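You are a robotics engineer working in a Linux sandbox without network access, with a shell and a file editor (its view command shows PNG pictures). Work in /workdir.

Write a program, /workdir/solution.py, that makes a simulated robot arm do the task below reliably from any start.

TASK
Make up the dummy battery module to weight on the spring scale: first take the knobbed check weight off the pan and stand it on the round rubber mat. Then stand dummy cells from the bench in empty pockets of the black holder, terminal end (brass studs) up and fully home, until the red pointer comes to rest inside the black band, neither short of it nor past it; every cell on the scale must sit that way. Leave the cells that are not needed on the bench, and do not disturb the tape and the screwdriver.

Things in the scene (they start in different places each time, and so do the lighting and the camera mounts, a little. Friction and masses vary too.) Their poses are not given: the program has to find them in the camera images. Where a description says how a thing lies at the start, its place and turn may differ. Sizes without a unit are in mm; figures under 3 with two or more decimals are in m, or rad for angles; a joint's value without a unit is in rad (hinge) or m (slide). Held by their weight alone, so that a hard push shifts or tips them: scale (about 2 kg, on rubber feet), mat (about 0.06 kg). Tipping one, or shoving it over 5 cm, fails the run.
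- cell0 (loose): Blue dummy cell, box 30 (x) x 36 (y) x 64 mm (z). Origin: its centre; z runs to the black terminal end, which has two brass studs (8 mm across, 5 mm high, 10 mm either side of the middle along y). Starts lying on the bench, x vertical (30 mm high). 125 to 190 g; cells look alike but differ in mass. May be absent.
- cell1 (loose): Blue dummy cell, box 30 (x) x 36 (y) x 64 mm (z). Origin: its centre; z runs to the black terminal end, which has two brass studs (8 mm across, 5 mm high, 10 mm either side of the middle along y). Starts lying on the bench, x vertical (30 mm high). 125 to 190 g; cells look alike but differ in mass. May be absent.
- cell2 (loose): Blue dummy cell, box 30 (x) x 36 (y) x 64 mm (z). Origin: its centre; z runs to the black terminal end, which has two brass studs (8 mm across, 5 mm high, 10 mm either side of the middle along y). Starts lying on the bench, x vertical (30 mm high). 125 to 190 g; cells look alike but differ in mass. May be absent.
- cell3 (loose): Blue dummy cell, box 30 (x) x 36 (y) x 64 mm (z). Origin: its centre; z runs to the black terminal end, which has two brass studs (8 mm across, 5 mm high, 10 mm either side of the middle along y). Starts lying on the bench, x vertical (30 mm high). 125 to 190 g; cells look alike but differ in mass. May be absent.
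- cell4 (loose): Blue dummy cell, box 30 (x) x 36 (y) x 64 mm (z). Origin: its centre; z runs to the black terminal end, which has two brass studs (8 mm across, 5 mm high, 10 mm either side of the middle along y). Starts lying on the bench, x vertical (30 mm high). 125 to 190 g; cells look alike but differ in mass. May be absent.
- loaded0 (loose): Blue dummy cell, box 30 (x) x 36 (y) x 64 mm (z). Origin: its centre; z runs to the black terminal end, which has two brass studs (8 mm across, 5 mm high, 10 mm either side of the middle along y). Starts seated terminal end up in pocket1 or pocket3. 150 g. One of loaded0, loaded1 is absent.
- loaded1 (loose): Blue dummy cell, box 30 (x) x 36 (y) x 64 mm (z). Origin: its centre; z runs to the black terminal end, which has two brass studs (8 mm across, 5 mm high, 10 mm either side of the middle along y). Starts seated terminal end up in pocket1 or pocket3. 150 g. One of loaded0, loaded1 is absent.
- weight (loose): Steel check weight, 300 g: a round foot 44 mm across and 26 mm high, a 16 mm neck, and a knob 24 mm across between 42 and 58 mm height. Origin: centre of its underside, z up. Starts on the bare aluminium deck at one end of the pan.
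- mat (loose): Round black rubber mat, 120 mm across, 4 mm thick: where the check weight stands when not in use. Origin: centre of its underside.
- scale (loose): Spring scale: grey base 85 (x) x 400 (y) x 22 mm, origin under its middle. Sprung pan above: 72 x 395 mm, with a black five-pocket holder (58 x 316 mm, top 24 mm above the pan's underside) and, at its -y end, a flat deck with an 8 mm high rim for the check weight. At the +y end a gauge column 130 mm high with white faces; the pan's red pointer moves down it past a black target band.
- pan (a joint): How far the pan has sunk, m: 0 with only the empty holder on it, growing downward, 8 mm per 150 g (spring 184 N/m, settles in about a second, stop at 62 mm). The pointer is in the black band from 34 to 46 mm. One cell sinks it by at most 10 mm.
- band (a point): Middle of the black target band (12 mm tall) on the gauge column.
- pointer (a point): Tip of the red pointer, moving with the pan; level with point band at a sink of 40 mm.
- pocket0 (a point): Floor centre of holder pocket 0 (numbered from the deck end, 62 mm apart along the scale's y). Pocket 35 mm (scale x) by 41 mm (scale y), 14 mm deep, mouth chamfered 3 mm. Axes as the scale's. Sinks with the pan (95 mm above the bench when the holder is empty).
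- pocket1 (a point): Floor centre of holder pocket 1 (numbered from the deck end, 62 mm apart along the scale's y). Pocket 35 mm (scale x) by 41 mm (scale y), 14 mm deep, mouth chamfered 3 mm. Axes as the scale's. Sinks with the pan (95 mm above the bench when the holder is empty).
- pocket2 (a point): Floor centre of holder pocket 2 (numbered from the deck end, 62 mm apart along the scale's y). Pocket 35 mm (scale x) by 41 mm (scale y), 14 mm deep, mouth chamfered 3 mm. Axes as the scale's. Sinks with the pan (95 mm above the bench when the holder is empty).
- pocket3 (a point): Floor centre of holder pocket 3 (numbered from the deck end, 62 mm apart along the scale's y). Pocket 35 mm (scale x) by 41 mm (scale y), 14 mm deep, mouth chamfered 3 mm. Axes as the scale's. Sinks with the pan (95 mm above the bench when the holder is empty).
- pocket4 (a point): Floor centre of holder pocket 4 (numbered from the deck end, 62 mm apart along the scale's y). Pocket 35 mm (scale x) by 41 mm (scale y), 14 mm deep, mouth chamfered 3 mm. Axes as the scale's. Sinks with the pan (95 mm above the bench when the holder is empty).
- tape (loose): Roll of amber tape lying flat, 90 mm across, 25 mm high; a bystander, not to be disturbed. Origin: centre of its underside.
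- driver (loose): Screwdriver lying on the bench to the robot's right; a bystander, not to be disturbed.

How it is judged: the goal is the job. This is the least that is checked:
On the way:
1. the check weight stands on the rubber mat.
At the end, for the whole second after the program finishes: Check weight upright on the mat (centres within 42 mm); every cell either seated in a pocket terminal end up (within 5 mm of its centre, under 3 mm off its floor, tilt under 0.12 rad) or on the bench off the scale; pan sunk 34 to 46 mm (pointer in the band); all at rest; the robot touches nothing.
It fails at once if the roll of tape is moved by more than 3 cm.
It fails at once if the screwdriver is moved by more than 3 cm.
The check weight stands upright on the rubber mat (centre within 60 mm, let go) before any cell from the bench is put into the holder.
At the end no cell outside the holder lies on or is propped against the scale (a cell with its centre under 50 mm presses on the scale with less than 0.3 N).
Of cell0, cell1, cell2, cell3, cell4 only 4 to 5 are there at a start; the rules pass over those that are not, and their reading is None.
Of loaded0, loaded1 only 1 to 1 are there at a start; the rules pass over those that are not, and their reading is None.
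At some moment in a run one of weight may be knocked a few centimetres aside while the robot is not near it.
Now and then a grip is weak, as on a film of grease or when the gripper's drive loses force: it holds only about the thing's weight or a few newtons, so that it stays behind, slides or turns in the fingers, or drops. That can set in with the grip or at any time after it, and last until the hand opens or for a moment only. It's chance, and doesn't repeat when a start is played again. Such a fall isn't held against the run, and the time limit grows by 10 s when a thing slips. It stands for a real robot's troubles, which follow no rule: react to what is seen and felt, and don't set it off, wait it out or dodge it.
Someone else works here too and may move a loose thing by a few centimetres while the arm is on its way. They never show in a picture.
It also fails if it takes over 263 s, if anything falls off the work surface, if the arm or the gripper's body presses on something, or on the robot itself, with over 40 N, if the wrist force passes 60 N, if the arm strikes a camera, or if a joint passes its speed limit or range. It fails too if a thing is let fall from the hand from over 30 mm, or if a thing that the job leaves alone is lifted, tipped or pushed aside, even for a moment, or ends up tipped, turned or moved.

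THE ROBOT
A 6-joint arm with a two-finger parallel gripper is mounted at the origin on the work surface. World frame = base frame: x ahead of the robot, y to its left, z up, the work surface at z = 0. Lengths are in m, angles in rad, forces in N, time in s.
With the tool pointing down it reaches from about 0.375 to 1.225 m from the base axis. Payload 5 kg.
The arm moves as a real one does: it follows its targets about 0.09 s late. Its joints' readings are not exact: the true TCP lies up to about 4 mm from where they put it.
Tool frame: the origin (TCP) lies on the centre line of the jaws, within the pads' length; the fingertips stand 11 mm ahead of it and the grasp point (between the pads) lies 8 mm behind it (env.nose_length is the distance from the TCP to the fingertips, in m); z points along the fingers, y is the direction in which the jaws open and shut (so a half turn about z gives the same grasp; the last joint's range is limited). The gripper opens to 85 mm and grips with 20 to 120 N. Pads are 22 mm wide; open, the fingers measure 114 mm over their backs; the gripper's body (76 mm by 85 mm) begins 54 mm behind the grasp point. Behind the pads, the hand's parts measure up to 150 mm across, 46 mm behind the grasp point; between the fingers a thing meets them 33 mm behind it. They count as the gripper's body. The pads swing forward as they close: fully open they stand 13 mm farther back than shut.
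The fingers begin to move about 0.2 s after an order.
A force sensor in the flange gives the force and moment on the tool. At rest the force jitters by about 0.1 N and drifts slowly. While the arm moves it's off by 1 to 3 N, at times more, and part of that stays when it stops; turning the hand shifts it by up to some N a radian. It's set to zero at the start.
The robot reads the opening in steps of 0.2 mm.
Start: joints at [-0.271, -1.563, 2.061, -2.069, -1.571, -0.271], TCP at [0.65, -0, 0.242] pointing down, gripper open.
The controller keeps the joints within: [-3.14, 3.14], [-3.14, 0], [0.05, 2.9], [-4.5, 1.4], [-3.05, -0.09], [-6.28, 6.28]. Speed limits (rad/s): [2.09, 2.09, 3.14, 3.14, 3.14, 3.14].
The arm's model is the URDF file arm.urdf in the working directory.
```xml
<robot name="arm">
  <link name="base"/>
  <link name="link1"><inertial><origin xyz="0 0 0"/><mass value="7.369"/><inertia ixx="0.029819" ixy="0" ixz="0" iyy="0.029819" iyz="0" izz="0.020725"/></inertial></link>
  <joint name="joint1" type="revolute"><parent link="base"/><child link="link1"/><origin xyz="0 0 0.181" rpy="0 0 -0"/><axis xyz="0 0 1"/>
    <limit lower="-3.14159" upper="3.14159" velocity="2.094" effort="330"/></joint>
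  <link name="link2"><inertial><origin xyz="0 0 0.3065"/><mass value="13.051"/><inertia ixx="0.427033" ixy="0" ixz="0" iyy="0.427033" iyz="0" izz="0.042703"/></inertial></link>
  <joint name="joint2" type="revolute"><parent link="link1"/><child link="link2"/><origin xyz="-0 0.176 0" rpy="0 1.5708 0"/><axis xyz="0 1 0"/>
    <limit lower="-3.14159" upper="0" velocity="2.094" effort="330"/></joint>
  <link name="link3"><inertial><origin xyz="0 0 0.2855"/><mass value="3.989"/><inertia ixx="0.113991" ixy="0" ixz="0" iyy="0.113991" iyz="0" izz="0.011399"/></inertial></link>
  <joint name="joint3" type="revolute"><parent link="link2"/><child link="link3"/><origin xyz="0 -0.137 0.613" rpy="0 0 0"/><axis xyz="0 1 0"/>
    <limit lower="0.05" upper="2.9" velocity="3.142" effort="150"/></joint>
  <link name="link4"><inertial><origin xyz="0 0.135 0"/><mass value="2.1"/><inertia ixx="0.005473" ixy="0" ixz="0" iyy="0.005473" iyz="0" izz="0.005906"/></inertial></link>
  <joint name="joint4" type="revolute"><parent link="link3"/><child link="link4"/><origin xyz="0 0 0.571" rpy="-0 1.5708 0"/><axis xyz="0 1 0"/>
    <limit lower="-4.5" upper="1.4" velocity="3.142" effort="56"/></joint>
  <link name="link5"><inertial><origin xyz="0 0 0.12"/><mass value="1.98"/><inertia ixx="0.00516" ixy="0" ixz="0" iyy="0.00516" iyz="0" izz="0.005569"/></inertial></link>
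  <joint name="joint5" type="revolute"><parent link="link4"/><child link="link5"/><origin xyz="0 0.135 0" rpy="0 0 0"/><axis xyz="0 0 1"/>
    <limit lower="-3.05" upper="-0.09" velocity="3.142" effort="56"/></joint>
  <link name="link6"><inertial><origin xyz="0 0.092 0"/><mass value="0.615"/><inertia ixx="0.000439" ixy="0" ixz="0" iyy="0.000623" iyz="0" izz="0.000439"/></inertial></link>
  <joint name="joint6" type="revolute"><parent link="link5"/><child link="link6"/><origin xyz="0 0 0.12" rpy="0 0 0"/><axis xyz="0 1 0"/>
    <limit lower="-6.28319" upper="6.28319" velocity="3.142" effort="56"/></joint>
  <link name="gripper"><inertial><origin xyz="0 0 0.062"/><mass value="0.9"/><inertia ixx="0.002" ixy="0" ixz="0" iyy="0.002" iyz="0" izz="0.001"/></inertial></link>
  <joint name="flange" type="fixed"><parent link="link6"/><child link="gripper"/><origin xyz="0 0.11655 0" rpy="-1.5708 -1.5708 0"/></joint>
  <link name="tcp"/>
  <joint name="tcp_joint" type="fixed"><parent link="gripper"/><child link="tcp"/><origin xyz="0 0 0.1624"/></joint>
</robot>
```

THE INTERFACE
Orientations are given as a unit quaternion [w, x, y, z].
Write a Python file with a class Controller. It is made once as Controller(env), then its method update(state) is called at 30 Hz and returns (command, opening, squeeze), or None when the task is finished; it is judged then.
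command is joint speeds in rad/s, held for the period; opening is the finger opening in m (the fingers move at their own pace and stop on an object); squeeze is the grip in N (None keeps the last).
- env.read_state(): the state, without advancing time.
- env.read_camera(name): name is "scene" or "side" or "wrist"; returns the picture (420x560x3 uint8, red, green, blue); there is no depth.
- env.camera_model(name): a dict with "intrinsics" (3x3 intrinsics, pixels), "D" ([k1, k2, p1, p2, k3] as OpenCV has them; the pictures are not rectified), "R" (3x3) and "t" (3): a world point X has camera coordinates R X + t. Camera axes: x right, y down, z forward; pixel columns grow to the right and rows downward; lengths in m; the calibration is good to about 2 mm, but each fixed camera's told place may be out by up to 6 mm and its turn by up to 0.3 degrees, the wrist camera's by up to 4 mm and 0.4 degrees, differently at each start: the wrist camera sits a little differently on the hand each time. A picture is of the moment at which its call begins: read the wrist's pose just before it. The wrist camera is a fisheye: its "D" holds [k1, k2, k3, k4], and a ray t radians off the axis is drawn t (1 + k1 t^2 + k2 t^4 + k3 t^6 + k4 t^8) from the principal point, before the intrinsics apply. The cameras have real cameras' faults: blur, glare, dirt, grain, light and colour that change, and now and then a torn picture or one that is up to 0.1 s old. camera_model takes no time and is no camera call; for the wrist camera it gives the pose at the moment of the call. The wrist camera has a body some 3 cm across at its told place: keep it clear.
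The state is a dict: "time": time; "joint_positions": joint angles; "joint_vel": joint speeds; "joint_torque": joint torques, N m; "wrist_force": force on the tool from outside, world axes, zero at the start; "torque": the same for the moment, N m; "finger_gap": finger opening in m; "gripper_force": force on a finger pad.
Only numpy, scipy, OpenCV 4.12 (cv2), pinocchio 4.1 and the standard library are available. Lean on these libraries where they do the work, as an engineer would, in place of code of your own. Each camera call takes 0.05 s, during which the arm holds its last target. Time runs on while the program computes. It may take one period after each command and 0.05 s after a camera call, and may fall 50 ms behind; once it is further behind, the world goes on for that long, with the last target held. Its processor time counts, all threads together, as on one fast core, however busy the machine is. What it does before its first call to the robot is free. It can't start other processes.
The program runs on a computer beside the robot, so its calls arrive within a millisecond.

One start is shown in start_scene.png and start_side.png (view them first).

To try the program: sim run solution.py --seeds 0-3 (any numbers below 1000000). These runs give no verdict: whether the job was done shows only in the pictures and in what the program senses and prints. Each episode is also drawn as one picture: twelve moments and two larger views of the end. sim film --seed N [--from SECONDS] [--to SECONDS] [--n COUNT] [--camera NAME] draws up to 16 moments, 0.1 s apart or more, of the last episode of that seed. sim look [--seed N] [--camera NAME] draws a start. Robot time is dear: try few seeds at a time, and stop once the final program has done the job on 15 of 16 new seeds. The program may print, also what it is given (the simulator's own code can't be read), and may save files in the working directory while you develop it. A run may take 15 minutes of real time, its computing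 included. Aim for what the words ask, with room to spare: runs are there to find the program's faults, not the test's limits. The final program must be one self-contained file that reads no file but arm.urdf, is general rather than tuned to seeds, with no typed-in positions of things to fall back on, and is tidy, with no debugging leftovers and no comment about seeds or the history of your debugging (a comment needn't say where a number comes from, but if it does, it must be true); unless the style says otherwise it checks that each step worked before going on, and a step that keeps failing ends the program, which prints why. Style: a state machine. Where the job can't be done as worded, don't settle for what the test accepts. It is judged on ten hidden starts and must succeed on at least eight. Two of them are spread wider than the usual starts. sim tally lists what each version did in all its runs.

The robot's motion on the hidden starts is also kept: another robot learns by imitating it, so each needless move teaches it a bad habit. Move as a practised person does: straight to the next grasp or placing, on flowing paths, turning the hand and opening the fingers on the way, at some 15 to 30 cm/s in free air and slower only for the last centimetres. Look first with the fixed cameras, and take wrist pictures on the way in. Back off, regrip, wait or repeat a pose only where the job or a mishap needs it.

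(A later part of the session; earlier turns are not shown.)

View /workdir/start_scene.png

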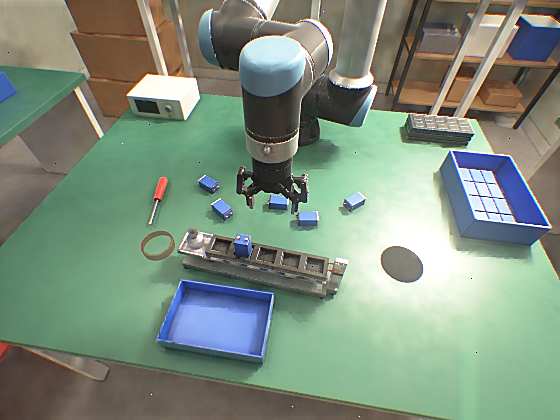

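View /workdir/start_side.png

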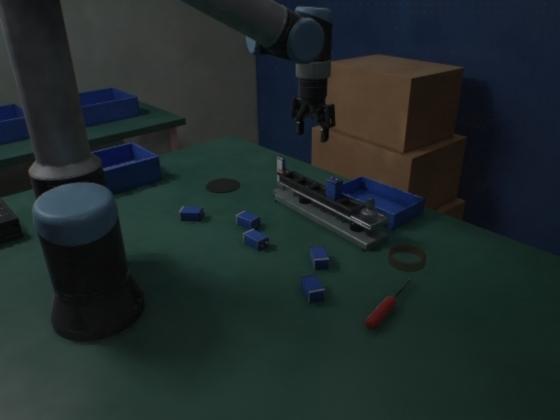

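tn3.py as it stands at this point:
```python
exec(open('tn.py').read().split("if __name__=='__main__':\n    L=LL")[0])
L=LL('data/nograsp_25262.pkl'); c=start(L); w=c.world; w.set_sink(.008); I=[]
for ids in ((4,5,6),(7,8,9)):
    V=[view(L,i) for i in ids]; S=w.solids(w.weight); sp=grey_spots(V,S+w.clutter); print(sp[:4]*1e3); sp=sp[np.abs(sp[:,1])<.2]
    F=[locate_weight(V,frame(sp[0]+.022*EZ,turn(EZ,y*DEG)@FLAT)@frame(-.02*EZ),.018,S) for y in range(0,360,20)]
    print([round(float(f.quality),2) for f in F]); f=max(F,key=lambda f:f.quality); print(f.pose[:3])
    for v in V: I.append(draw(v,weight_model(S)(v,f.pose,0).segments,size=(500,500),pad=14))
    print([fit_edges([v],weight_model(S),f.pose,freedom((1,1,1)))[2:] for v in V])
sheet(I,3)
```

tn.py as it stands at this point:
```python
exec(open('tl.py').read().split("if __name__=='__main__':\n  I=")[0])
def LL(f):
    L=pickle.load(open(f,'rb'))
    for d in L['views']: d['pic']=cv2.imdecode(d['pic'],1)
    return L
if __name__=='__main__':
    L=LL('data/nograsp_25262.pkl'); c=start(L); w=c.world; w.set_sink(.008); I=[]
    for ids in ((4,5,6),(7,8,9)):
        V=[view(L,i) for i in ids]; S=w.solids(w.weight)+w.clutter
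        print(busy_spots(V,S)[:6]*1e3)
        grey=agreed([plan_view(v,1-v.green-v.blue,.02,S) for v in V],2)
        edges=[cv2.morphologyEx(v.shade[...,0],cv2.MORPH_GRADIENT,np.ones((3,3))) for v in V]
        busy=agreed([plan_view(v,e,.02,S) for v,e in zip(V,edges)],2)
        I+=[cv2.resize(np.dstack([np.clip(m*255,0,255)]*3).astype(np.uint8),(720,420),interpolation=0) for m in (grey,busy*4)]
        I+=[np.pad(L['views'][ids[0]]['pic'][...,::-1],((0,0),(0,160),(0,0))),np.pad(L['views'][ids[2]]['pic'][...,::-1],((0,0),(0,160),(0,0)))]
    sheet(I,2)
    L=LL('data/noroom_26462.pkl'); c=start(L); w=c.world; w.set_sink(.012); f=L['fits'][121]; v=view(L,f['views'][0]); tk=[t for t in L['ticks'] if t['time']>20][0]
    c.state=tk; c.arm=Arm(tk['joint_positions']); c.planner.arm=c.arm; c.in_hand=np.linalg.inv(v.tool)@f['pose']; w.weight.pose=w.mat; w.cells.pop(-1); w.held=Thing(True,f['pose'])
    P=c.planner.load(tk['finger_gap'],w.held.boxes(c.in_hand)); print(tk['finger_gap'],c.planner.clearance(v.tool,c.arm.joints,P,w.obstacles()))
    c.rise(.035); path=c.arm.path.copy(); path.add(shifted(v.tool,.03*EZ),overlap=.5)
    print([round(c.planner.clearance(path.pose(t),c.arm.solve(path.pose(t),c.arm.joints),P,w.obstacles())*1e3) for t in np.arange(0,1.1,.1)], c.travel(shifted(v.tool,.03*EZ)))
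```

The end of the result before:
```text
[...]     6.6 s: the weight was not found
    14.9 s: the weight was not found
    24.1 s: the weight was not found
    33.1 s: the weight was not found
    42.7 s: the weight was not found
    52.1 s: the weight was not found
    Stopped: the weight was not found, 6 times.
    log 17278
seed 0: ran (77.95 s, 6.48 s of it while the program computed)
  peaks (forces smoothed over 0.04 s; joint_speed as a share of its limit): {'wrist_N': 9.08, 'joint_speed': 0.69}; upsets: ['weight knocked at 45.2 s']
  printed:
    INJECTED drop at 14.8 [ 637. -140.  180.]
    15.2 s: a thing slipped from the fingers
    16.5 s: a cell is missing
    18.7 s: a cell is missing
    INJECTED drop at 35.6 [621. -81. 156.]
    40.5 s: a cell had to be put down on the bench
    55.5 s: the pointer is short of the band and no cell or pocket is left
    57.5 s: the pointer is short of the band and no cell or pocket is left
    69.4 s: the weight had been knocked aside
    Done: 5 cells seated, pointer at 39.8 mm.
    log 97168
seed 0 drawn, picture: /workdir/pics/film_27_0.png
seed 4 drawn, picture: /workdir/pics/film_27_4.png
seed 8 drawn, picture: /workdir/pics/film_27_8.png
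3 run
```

```bash
cd /workdir && cp data/run_17278.pkl data/lost_17278.pkl; cp data/run_97168.pkl data/lost_97168.pkl; grep -v 'search_held\|sight_scale\|scale_has\|fit_held' data/run_97168.txt| sed -n '/^ 15\./,/^ 20/p;/^ 5[4-9]\./p'  | cut -c1-170; python3 - <<'E'
exec(open('/workdir/tn.py').read().split("if __name__=='__main__':\n    L=LL")[0])
I=[]
L=LL('data/lost_17278.pkl'); I+=[L['views'][i]['pic'][...,::-1] for i in (7,8,9)]
L=LL('data/lost_97168.pkl'); ids=[i for i,d in enumerate(L['views']) if 15.3<d['time']<19 or 56<d['time']<60]; print(ids); I+=[L['views'][i]['pic'][...,::-1] for i in ids]
sheet(I,3)
E
```

View /workdir/z.png

```text
 15.24 > recover seated [3] cells  
 15.24 ## 15.2 s: a thing slipped from the fingers
 15.88 > survey seated [3] cells  
 16.48    fit#55 fit_cell/find_seated [12, 13, 14] q=0.78 [669.4  37.4 117.5] d [ 0.3 -1.  -2.4] 0.4deg 
 16.48    home 3 [ 0.4 -1.  -2.4] tilt 0.2
 16.48    fit#56 fit_cell/find_cells [12, 13, 14] q=0.83 [ 493.4 -155.    16. ] d [ 0.2 -0.   0.1] 0.1deg 
 16.48    fit#57 fit_cell/find_cells [12, 13, 14] q=0.71 [ 465.  -258.7   16.5] d [0.1 0.  0.2] 0.1deg 
 16.48    fit#58 fit_cell/find_cells [12, 13, 14] q=0.78 [414.  105.5  15.1] d [-0.6  0.5  0.4] 0.0deg 
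 16.48    fit#59 fit_cell/find_cells [12, 13, 14] q=0.78 [438.8  -5.9  16.2] d [0.2 0.4 0.1] 0.3deg 
 16.48 ## 16.5 s: a cell is missing
 16.48 > stand_back seated [3] cells  
 18.41 > survey seated [3] cells  
 18.71    fit#69 fit_cell/find_seated [15, 16, 17] q=0.73 [669.6  37.4 121.1] d [ 0.4 -1.  -1.3] 1.8deg 
 18.71    home 3 [ 0.6 -0.9 -1.3] tilt 1.8
 18.71    fit#70 fit_cell/find_cells [15, 16, 17] q=0.73 [ 495.3 -158.9   16.5] d [ 1.9 -3.9  0.5] 0.3deg 
 18.71    fit#71 fit_cell/find_cells [15, 16, 17] q=0.64 [ 465.9 -260.1   17.2] d [ 0.9 -1.4  0.6] 3.2deg 
 18.71    fit#72 fit_cell/find_cells [15, 16, 17] q=0.71 [412.8 100.6  15.8] d [-1.2 -4.9  0.7] 0.9deg 
 18.71    fit#73 fit_cell/find_cells [15, 16, 17] q=0.73 [439.9  -9.3  16.7] d [ 1.  -3.4  0.4] 1.1deg 
 18.71 ## 18.7 s: a cell is missing
 18.71 > stand_back seated [3] cells  
 21.49 > survey seated [3] cells  
 21.82    fit#104 fit_cell/find_seated [18, 19, 20] q=0.76 [668.6  37.6 118.1] d [-0.6 -0.8 -2.3] 1.0deg 
 21.82    home 3 [-0.5 -0.8 -2.3] tilt 1.0
 21.82    fit#105 fit_cell/find_cells [18, 19, 20] q=0.67 [ 493.6 -159.4   16.6] d [-1.7 -0.5  0.1] 0.6deg 
 21.82    fit#106 fit_cell/find_cells [18, 19, 20] q=0.51 [413.8 103.6  15.9] d [1.  2.9 0.2] 1.1deg 
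 21.82    fit#107 fit_cell/find_cells [18, 19, 20] q=0.65 [438.2  -6.6  16.7] d [-1.7  2.7  0.1] 0.5deg 
 21.82 > choose seated [3] cells [((494, -159, 17), 0), ((466, -259, 16), 1), ((438, -6, 16), 1)] 
 23.28 > reach seated [3] cells  grasp 0.53 lean 38 open 58
 24.42    fit#136 fit_cell/follow [21] q=0.79 [ 491.1 -157.7   15.9] d [-2.5  1.7 -0.8] 0.9deg 
 25.20 > grip seated [3] cells  
 25.63 > carry seated [3] cells  
 26.95 > seat seated [3] cells  
 29.45 > weigh seated [3] cells  
 29.68    fit#151 fit_cell/weigh [27] q=0.64 [ 643.5 -148.4  111.9] d [ 1.1 -0.4 -0.5] 1.3deg 
 29.68    home 0 [ 1.2 -0.3 -0.5] tilt 1.3
 29.68 > choose seated [3, 0] cells [((466, -259, 16), 1), ((438, -6, 16), 1)] 
 29.80 > reach seated [3, 0] cells  grasp 0.64 lean 45 open 58
 32.88 > grip seated [3, 0] cells  
 33.32 > carry seated [3, 0] cells  
 35.19 > seat seated [3, 0] cells  
 35.64 ## INJECTED drop at 35.6 [621. -81. 156.]
 36.95 > put_down seated [3, 0] cells  
 40.47 ## 40.5 s: a cell had to be put down on the bench
 40.93    fit#280 fit_cell/follow [33] q=0.80 [ 489.7 -121.1   15.4] d [-0.4 -1.   0.4] 1.2deg 
 40.93 > choose seated [3, 0] cells [((438, -6, 16), 1), ((490, -120, 15), 0)] 
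 41.02 > reach seated [3, 0] cells  grasp 0.12 lean 45 open 58
 41.82    fit#281 fit_cell/follow [34] q=0.71 [ 489.3 -120.9   14.6] d [-0.7 -0.8 -0.4] 0.8deg 
 42.57 > grip seated [3, 0] cells  
 43.00 > carry seated [3, 0] cells  
 44.65 > seat seated [3, 0] cells  
 47.15 > weigh seated [3, 0] cells  
 47.38    fit#296 fit_cell/weigh [40] q=0.63 [652.7 -87.8 101.8] d [ 1.   0.1 -0.4] 2.3deg 
 47.38    home 1 [ 1.   0.3 -0.4] tilt 2.3
 47.38 > choose seated [3, 0, 1] cells [((438, -6, 16), 1)] 
 47.47 > reach seated [3, 0, 1] cells  grasp 0.63 lean 45 open 58
 50.55 > grip seated [3, 0, 1] cells  
 50.98 > carry seated [3, 0, 1] cells  
 52.73 > seat seated [3, 0, 1] cells  
 55.23 > weigh seated [3, 0, 1] cells  
 55.23 > weigh seated [3, 0, 1] cells  
 55.47    fit#318 fit_cell/weigh [47] q=0.67 [660.  -25.9  94.5] d [ 1.  -0.4 -1. ] 1.9deg 
 55.47    fit#318 fit_cell/weigh [47] q=0.67 [660.  -25.9  94.5] d [ 1.  -0.4 -1. ] 1.9deg 
 55.47    home 2 [ 1.  -0.3 -1. ] tilt 1.9
 55.47    home 2 [ 1.  -0.3 -1. ] tilt 1.9
 55.47 > choose seated [3, 0, 1, 2] cells [] 
 55.47 > choose seated [3, 0, 1, 2] cells [] 
 55.47 ## 55.5 s: the pointer is short of the band and no cell or pocket is left
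 55.47 ## 55.5 s: the pointer is short of the band and no cell or pocket is left
 55.47 > stand_back seated [3, 0, 1, 2] cells  
 55.47 > stand_back seated [3, 0, 1, 2] cells  
 57.18 > survey seated [3, 0, 1, 2] cells  
 57.18 > survey seated [3, 0, 1, 2] cells  
 57.48    fit#328 fit_cell/find_seated [48, 49, 50] q=0.71 [ 644.9 -148.4   96. ] d [-1.3 -2.2 -0.3] 2.0deg 
 57.48    fit#328 fit_cell/find_seated [48, 49, 50] q=0.71 [ 644.9 -148.4   96. ] d [-1.3 -2.2 -0.3] 2.0deg 
 57.48    home 0 [-1.  -2.3 -0.3] tilt 1.9
 57.48    home 0 [-1.  -2.3 -0.3] tilt 1.9
 57.48    fit#329 fit_cell/find_seated [48, 49, 50] q=0.67 [653.2 -86.9  94.3] d [-0.7 -2.2 -2. ] 1.5deg 
 57.48    fit#329 fit_cell/find_seated [48, 49, 50] q=0.67 [653.2 -86.9  94.3] d [-0.7 -2.2 -2. ] 1.5deg 
 57.48    home 1 [-0.4 -2.2 -2. ] tilt 1.2
 57.48    home 1 [-0.4 -2.2 -2. ] tilt 1.2
 57.48    fit#330 fit_cell/find_seated [48, 49, 50] q=0.70 [660.4 -25.3  93.6] d [-1.1 -2.1 -2.7] 1.7deg 
 57.48    fit#330 fit_cell/find_seated [48, 49, 50] q=0.70 [660.4 -25.3  93.6] d [-1.1 -2.1 -2.7] 1.7deg 
 57.48    home 2 [-0.8 -2.2 -2.7] tilt 1.7
 57.48    home 2 [-0.8 -2.2 -2.7] tilt 1.7
 57.48    fit#331 fit_cell/find_seated [48, 49, 50] q=0.72 [668.6  37.2  93.3] d [-0.5 -1.1 -3. ] 1.2deg 
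 57.48    fit#331 fit_cell/find_seated [48, 49, 50] q=0.72 [668.6  37.2  93.3] d [-0.5 -1.1 -3. ] 1.2deg 
 57.48    home 3 [-0.4 -1.2 -3. ] tilt 1.2
 57.48    home 3 [-0.4 -1.2 -3. ] tilt 1.2
 57.48 > choose seated [0, 1, 2, 3] cells [] 
 57.48 > choose seated [0, 1, 2, 3] cells [] 
 57.48 ## 57.5 s: the pointer is short of the band and no cell or pocket is left
 57.48 ## 57.5 s: the pointer is short of the band and no cell or pocket is left
 57.48 > stand_back seated [0, 1, 2, 3] cells  
 57.48 > stand_back seated [0, 1, 2, 3] cells  
 59.99 > survey seated [0, 1, 2, 3] cells  
 59.99 > survey seated [0, 1, 2, 3] cells  
 60.29    fit#355 fit_cell/find_seated [51, 52, 53] q=0.71 [ 646.9 -146.3   99. ] d [ 0.7 -0.   0.5] 1.5deg 
 60.29    home 0 [0.7 0.  0.5] tilt 1.5
 60.29    fit#356 fit_cell/find_seated [51, 52, 53] q=0.70 [654.4 -85.7  99.3] d [ 0.5 -1.   0.8] 1.2deg 
 60.29    home 1 [ 0.6 -0.9  0.8] tilt 1.2
 60.29    fit#357 fit_cell/find_seated [51, 52, 53] q=0.70 [661.3 -24.6  97.8] d [-0.2 -1.5 -0.7] 2.0deg 
 60.29    home 2 [-0.1 -1.5 -0.7] tilt 2.0
 60.29    fit#358 fit_cell/find_seated [51, 52, 53] q=0.68 [669.4  37.4  96.8] d [ 0.3 -0.9 -1.7] 1.9deg 
 60.29    home 3 [ 0.4 -0.9 -1.7] tilt 1.9
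 60.29 > choose seated [0, 1, 2, 3] cells [((413, 100, 16), 1)] 
 61.56 > reach seated [0, 1, 2, 3] cells  grasp 0.28 lean 45 open 58
 63.98 > grip seated [0, 1, 2, 3] cells  
 64.41 > carry seated [0, 1, 2, 3] cells  
 65.69 > seat seated [0, 1, 2, 3] cells  
 68.19 > weigh seated [0, 1, 2, 3] cells  
 68.42    fit#401 fit_cell/weigh [60] q=0.68 [676.6  98.3  87.4] d [ 1.   0.2 -1.2] 1.5deg 
 68.42    home 4 [ 1.   0.4 -1.2] tilt 1.5
 68.42 > choose seated [0, 1, 2, 3, 4] cells [] 
 68.42 > read_gauge seated [0, 1, 2, 3, 4] cells  
 69.14    pointer 40.25 fit 39.32
 69.22    pointer 40.0 fit 39.25
 69.31    pointer 40.5 fit 39.40
 69.31 > choose seated [0, 1, 2, 3, 4] cells [] 
 69.31 > inspect seated [0, 1, 2, 3, 4] cells  
 69.42    fit#405 fit_scale/inspect [64, 65, 66] q=0.61 [662.2 -25.6  -0.4] d [ 0.7 -2.5 -0.2] 0.2deg sink 38.5
 69.42    fit#406 fit_mat/find_mat [64, 65, 66] q=0.94 [524.2 471.1   0. ] d [ 1.2 -0.4  0. ] 0.0deg 
 69.42    fit#407 locate_weight/search_weight [64, 65, 66] q=0.66 [538.7 433.6   4.3] d [-0.5  0.   0.3] 0.0deg 
 69.42 ## 69.4 s: the weight had been knocked aside
 69.42 > choose seated [0, 1, 2, 3, 4] cells [] 
 69.61 > reach seated [0, 1, 2, 3, 4] cells  grasp 0.24 lean 0 open 54
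 71.34    fit#408 locate_weight/follow [67] q=0.78 [534.9 434.8   4.1] d [ 0.7 -0.3 -0.1] 0.0deg 
 72.09 > grip seated [0, 1, 2, 3, 4] cells  
 72.59 > put_down seated [0, 1, 2, 3, 4] cells  
 73.49    fit#413 fit_mat/put_down [68] q=0.94 [522.9 470.2   0. ] d [-1.3 -0.9  0. ] 0.0deg 
 75.31    fit#414 locate_weight/follow [69] q=0.69 [522.4 470.3   4. ] d [-0.4  0.1  0. ] 0.0deg 
 75.31 > choose seated [0, 1, 2, 3, 4] cells [] 
 75.31 > inspect seated [0, 1, 2, 3, 4] cells  
 76.06    fit#415 fit_scale/inspect [70, 71, 72] q=0.62 [662.9 -23.9  -1.3] d [ 1.4 -0.7 -1.1] 0.8deg sink 37.8
 76.06    fit#416 fit_mat/find_mat [70, 71, 72] q=0.94 [523.2 470.1   0. ] d [ 0.3 -0.1  0. ] 0.0deg 
 76.06    fit#417 locate_weight/search_weight [70, 71, 72] q=0.79 [522.8 469.9   3.9] d [-0.3 -0.3 -0.1] 0.0deg 
 76.06 ## Done: 5 cells seated, pointer at 39.8 mm.
[12, 13, 14, 15, 16, 17, 48, 49, 50]
```

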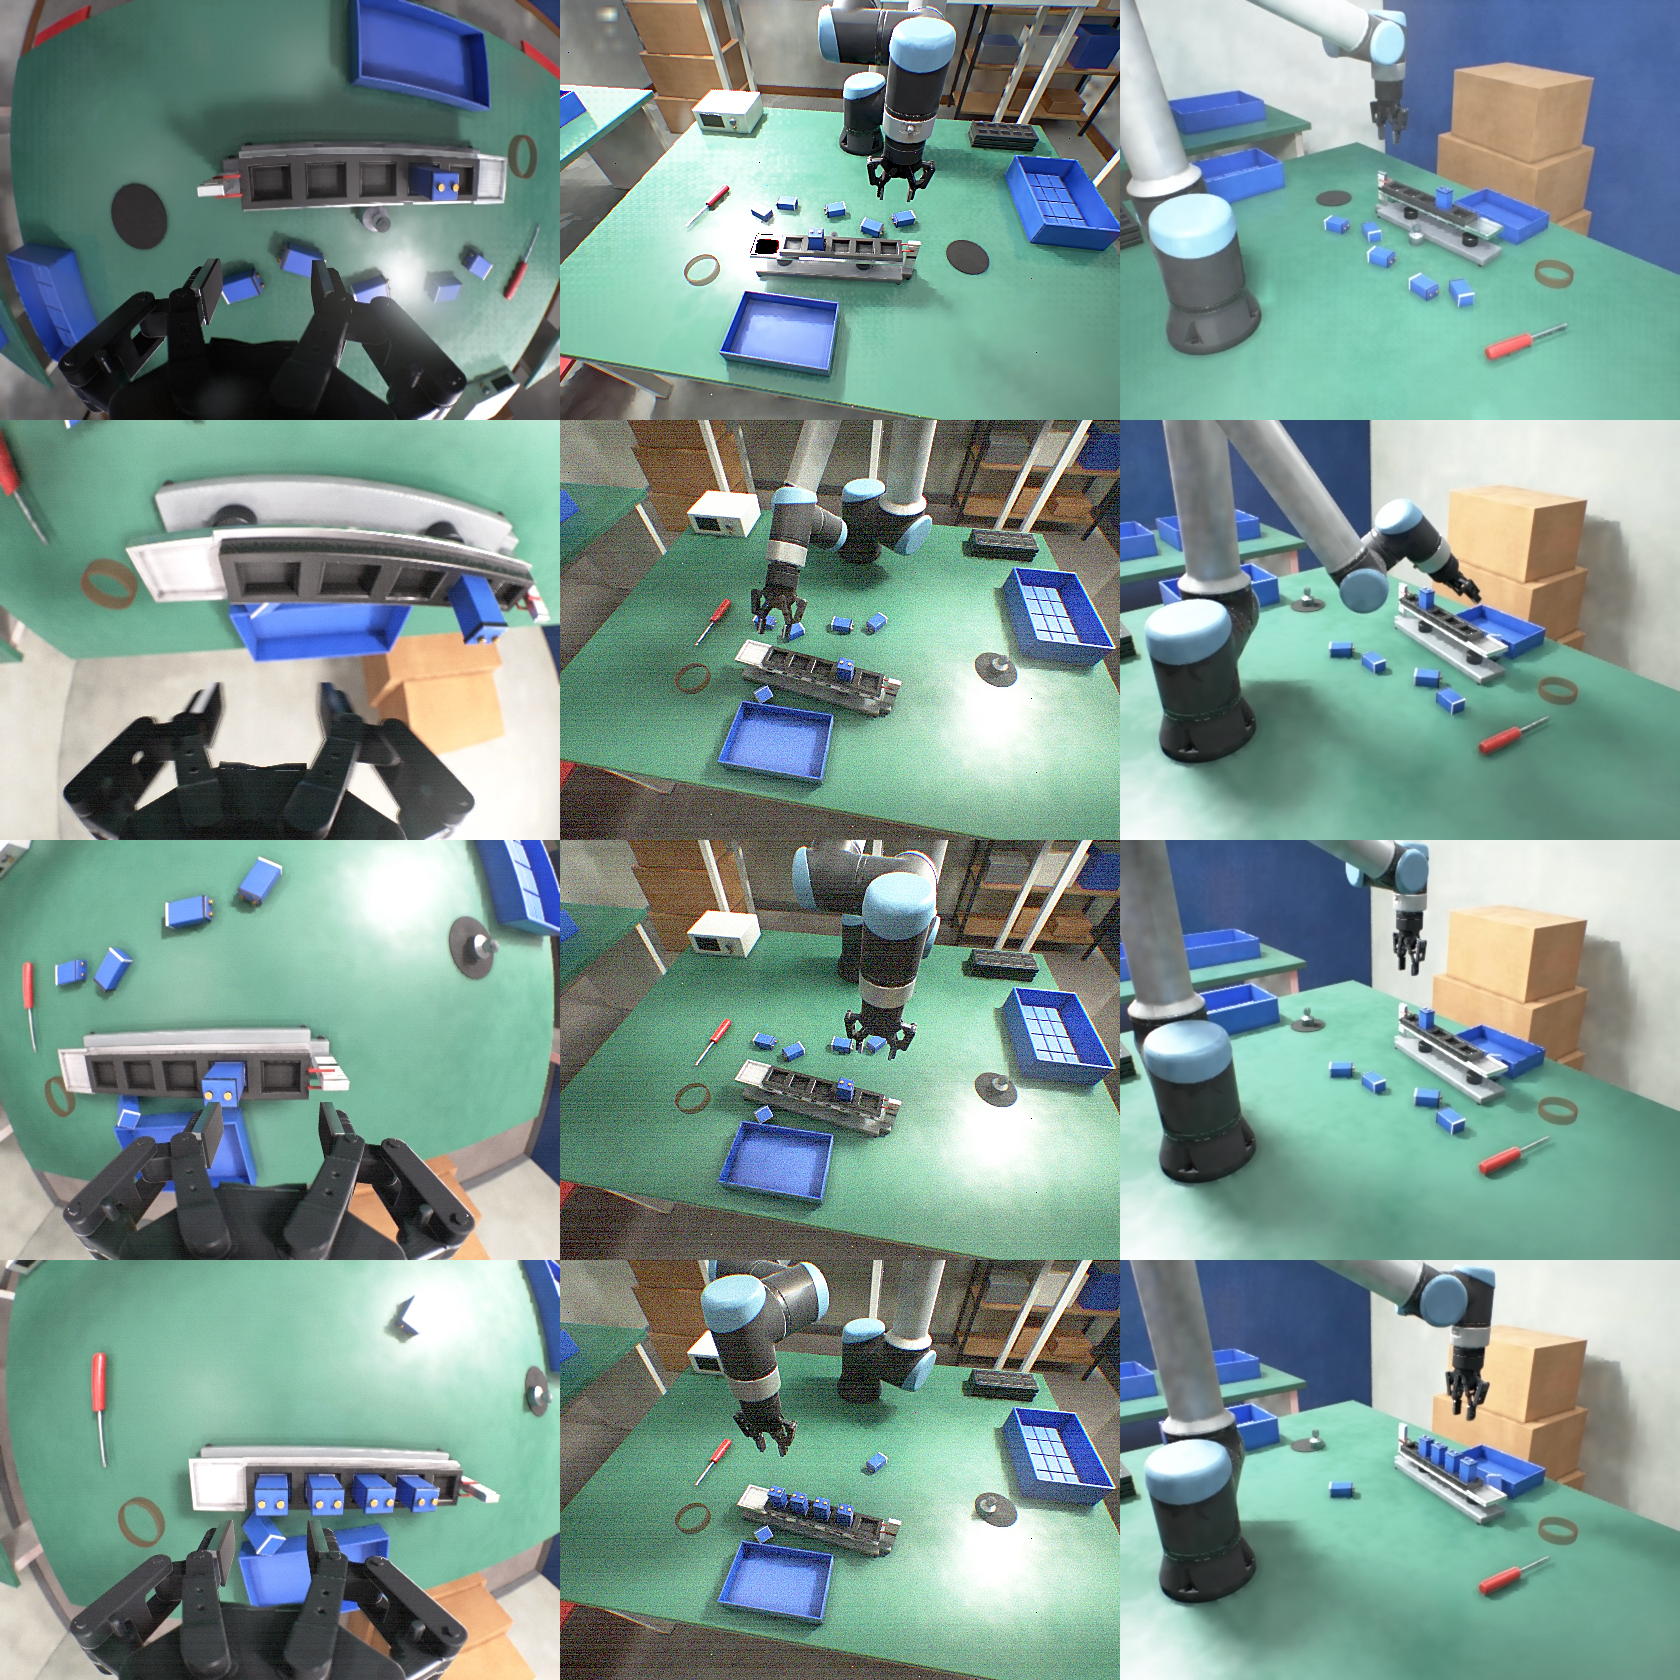

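```bash
cd /workdir && cat > tn3.py <<'E'
exec(open('tn.py').read().split("if __name__=='__main__':\n    L=LL")[0])
L=LL('data/lost_17278.pkl'); c=start(L); w=c.world; w.set_sink(.008); I=[]
for ids in ((4,5,6),(7,8,9),(10,11,12)):
    V=[view(L,i) for i in ids]; S=w.solids(w.weight); sp=grey_spots(V,S+w.clutter); print(sp[:4]*1e3)
    f=locate_weight(V,frame((.555,-.03,0)),.07,S); print(f.pose[:3,3],f[2:]); f=locate_weight(V[:1],frame((.555,-.03,0)),.04,S); print(f.pose[:3,3],f[2:])
    for v in V: I.append(draw(v,weight_model(())(v,f.pose,0).segments,size=(400,400),pad=14))
    print([fit_edges([v],weight_model(S),f.pose,freedom((1,1,1)))[2:] for v in V])
sheet(I,3)
E
python3 tn3.py
```

View /workdir/z.png

```text
[[535. 335.   0.]
 [650.  -5.   0.]
 [640. 120.   0.]
 [655. -95.   0.]]
[ 0.56 -0.03 -0.  ] (np.float64(0.7074692026279356), np.float64(34.2393244600801))
[ 0.56 -0.03 -0.  ] (np.float64(0.7852665849587452), np.float64(23.33705785202964))
[(np.float64(0.7887103099770595), np.float64(23.33290722052951)), (np.float64(0.623464273423964), np.float64(1.9793004524246378)), (np.float64(0.4996075340032877), np.float64(9.052416916788035))]
[[ 535.  335.    0.]
 [ 650.  -10.    0.]
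 [ 655. -105.    0.]
 [ 665. -190.    0.]]
[ 0.56 -0.03 -0.  ] (np.float64(0.707825959230345), np.float64(27.991438723688187))
[ 0.56 -0.03 -0.  ] (np.float64(0.8155876344064267), np.float64(17.00089012875616))
[(np.float64(0.8219887468843765), np.float64(17.000279579514128)), (np.float64(0.6226691174706749), np.float64(1.9794675084664488)), (np.float64(0.48462402891799256), np.float64(9.05355267718453))]
[[ 535.  335.    0.]
 [ 645.   -5.    0.]
 [ 655. -100.    0.]
 [ 665. -190.    0.]]
[ 0.56 -0.03 -0.  ] (np.float64(0.6831236317465788), np.float64(28.62691330315423))
[ 0.56 -0.03  0.  ] (np.float64(0.7853308712864218), np.float64(17.465699772534514))
[(np.float64(0.7902056258887077), np.float64(17.46209683813178)), (np.float64(0.638084183498898), np.float64(2.323770336673892)), (np.float64(0.5224156725146115), np.float64(9.058534541958947))]
```

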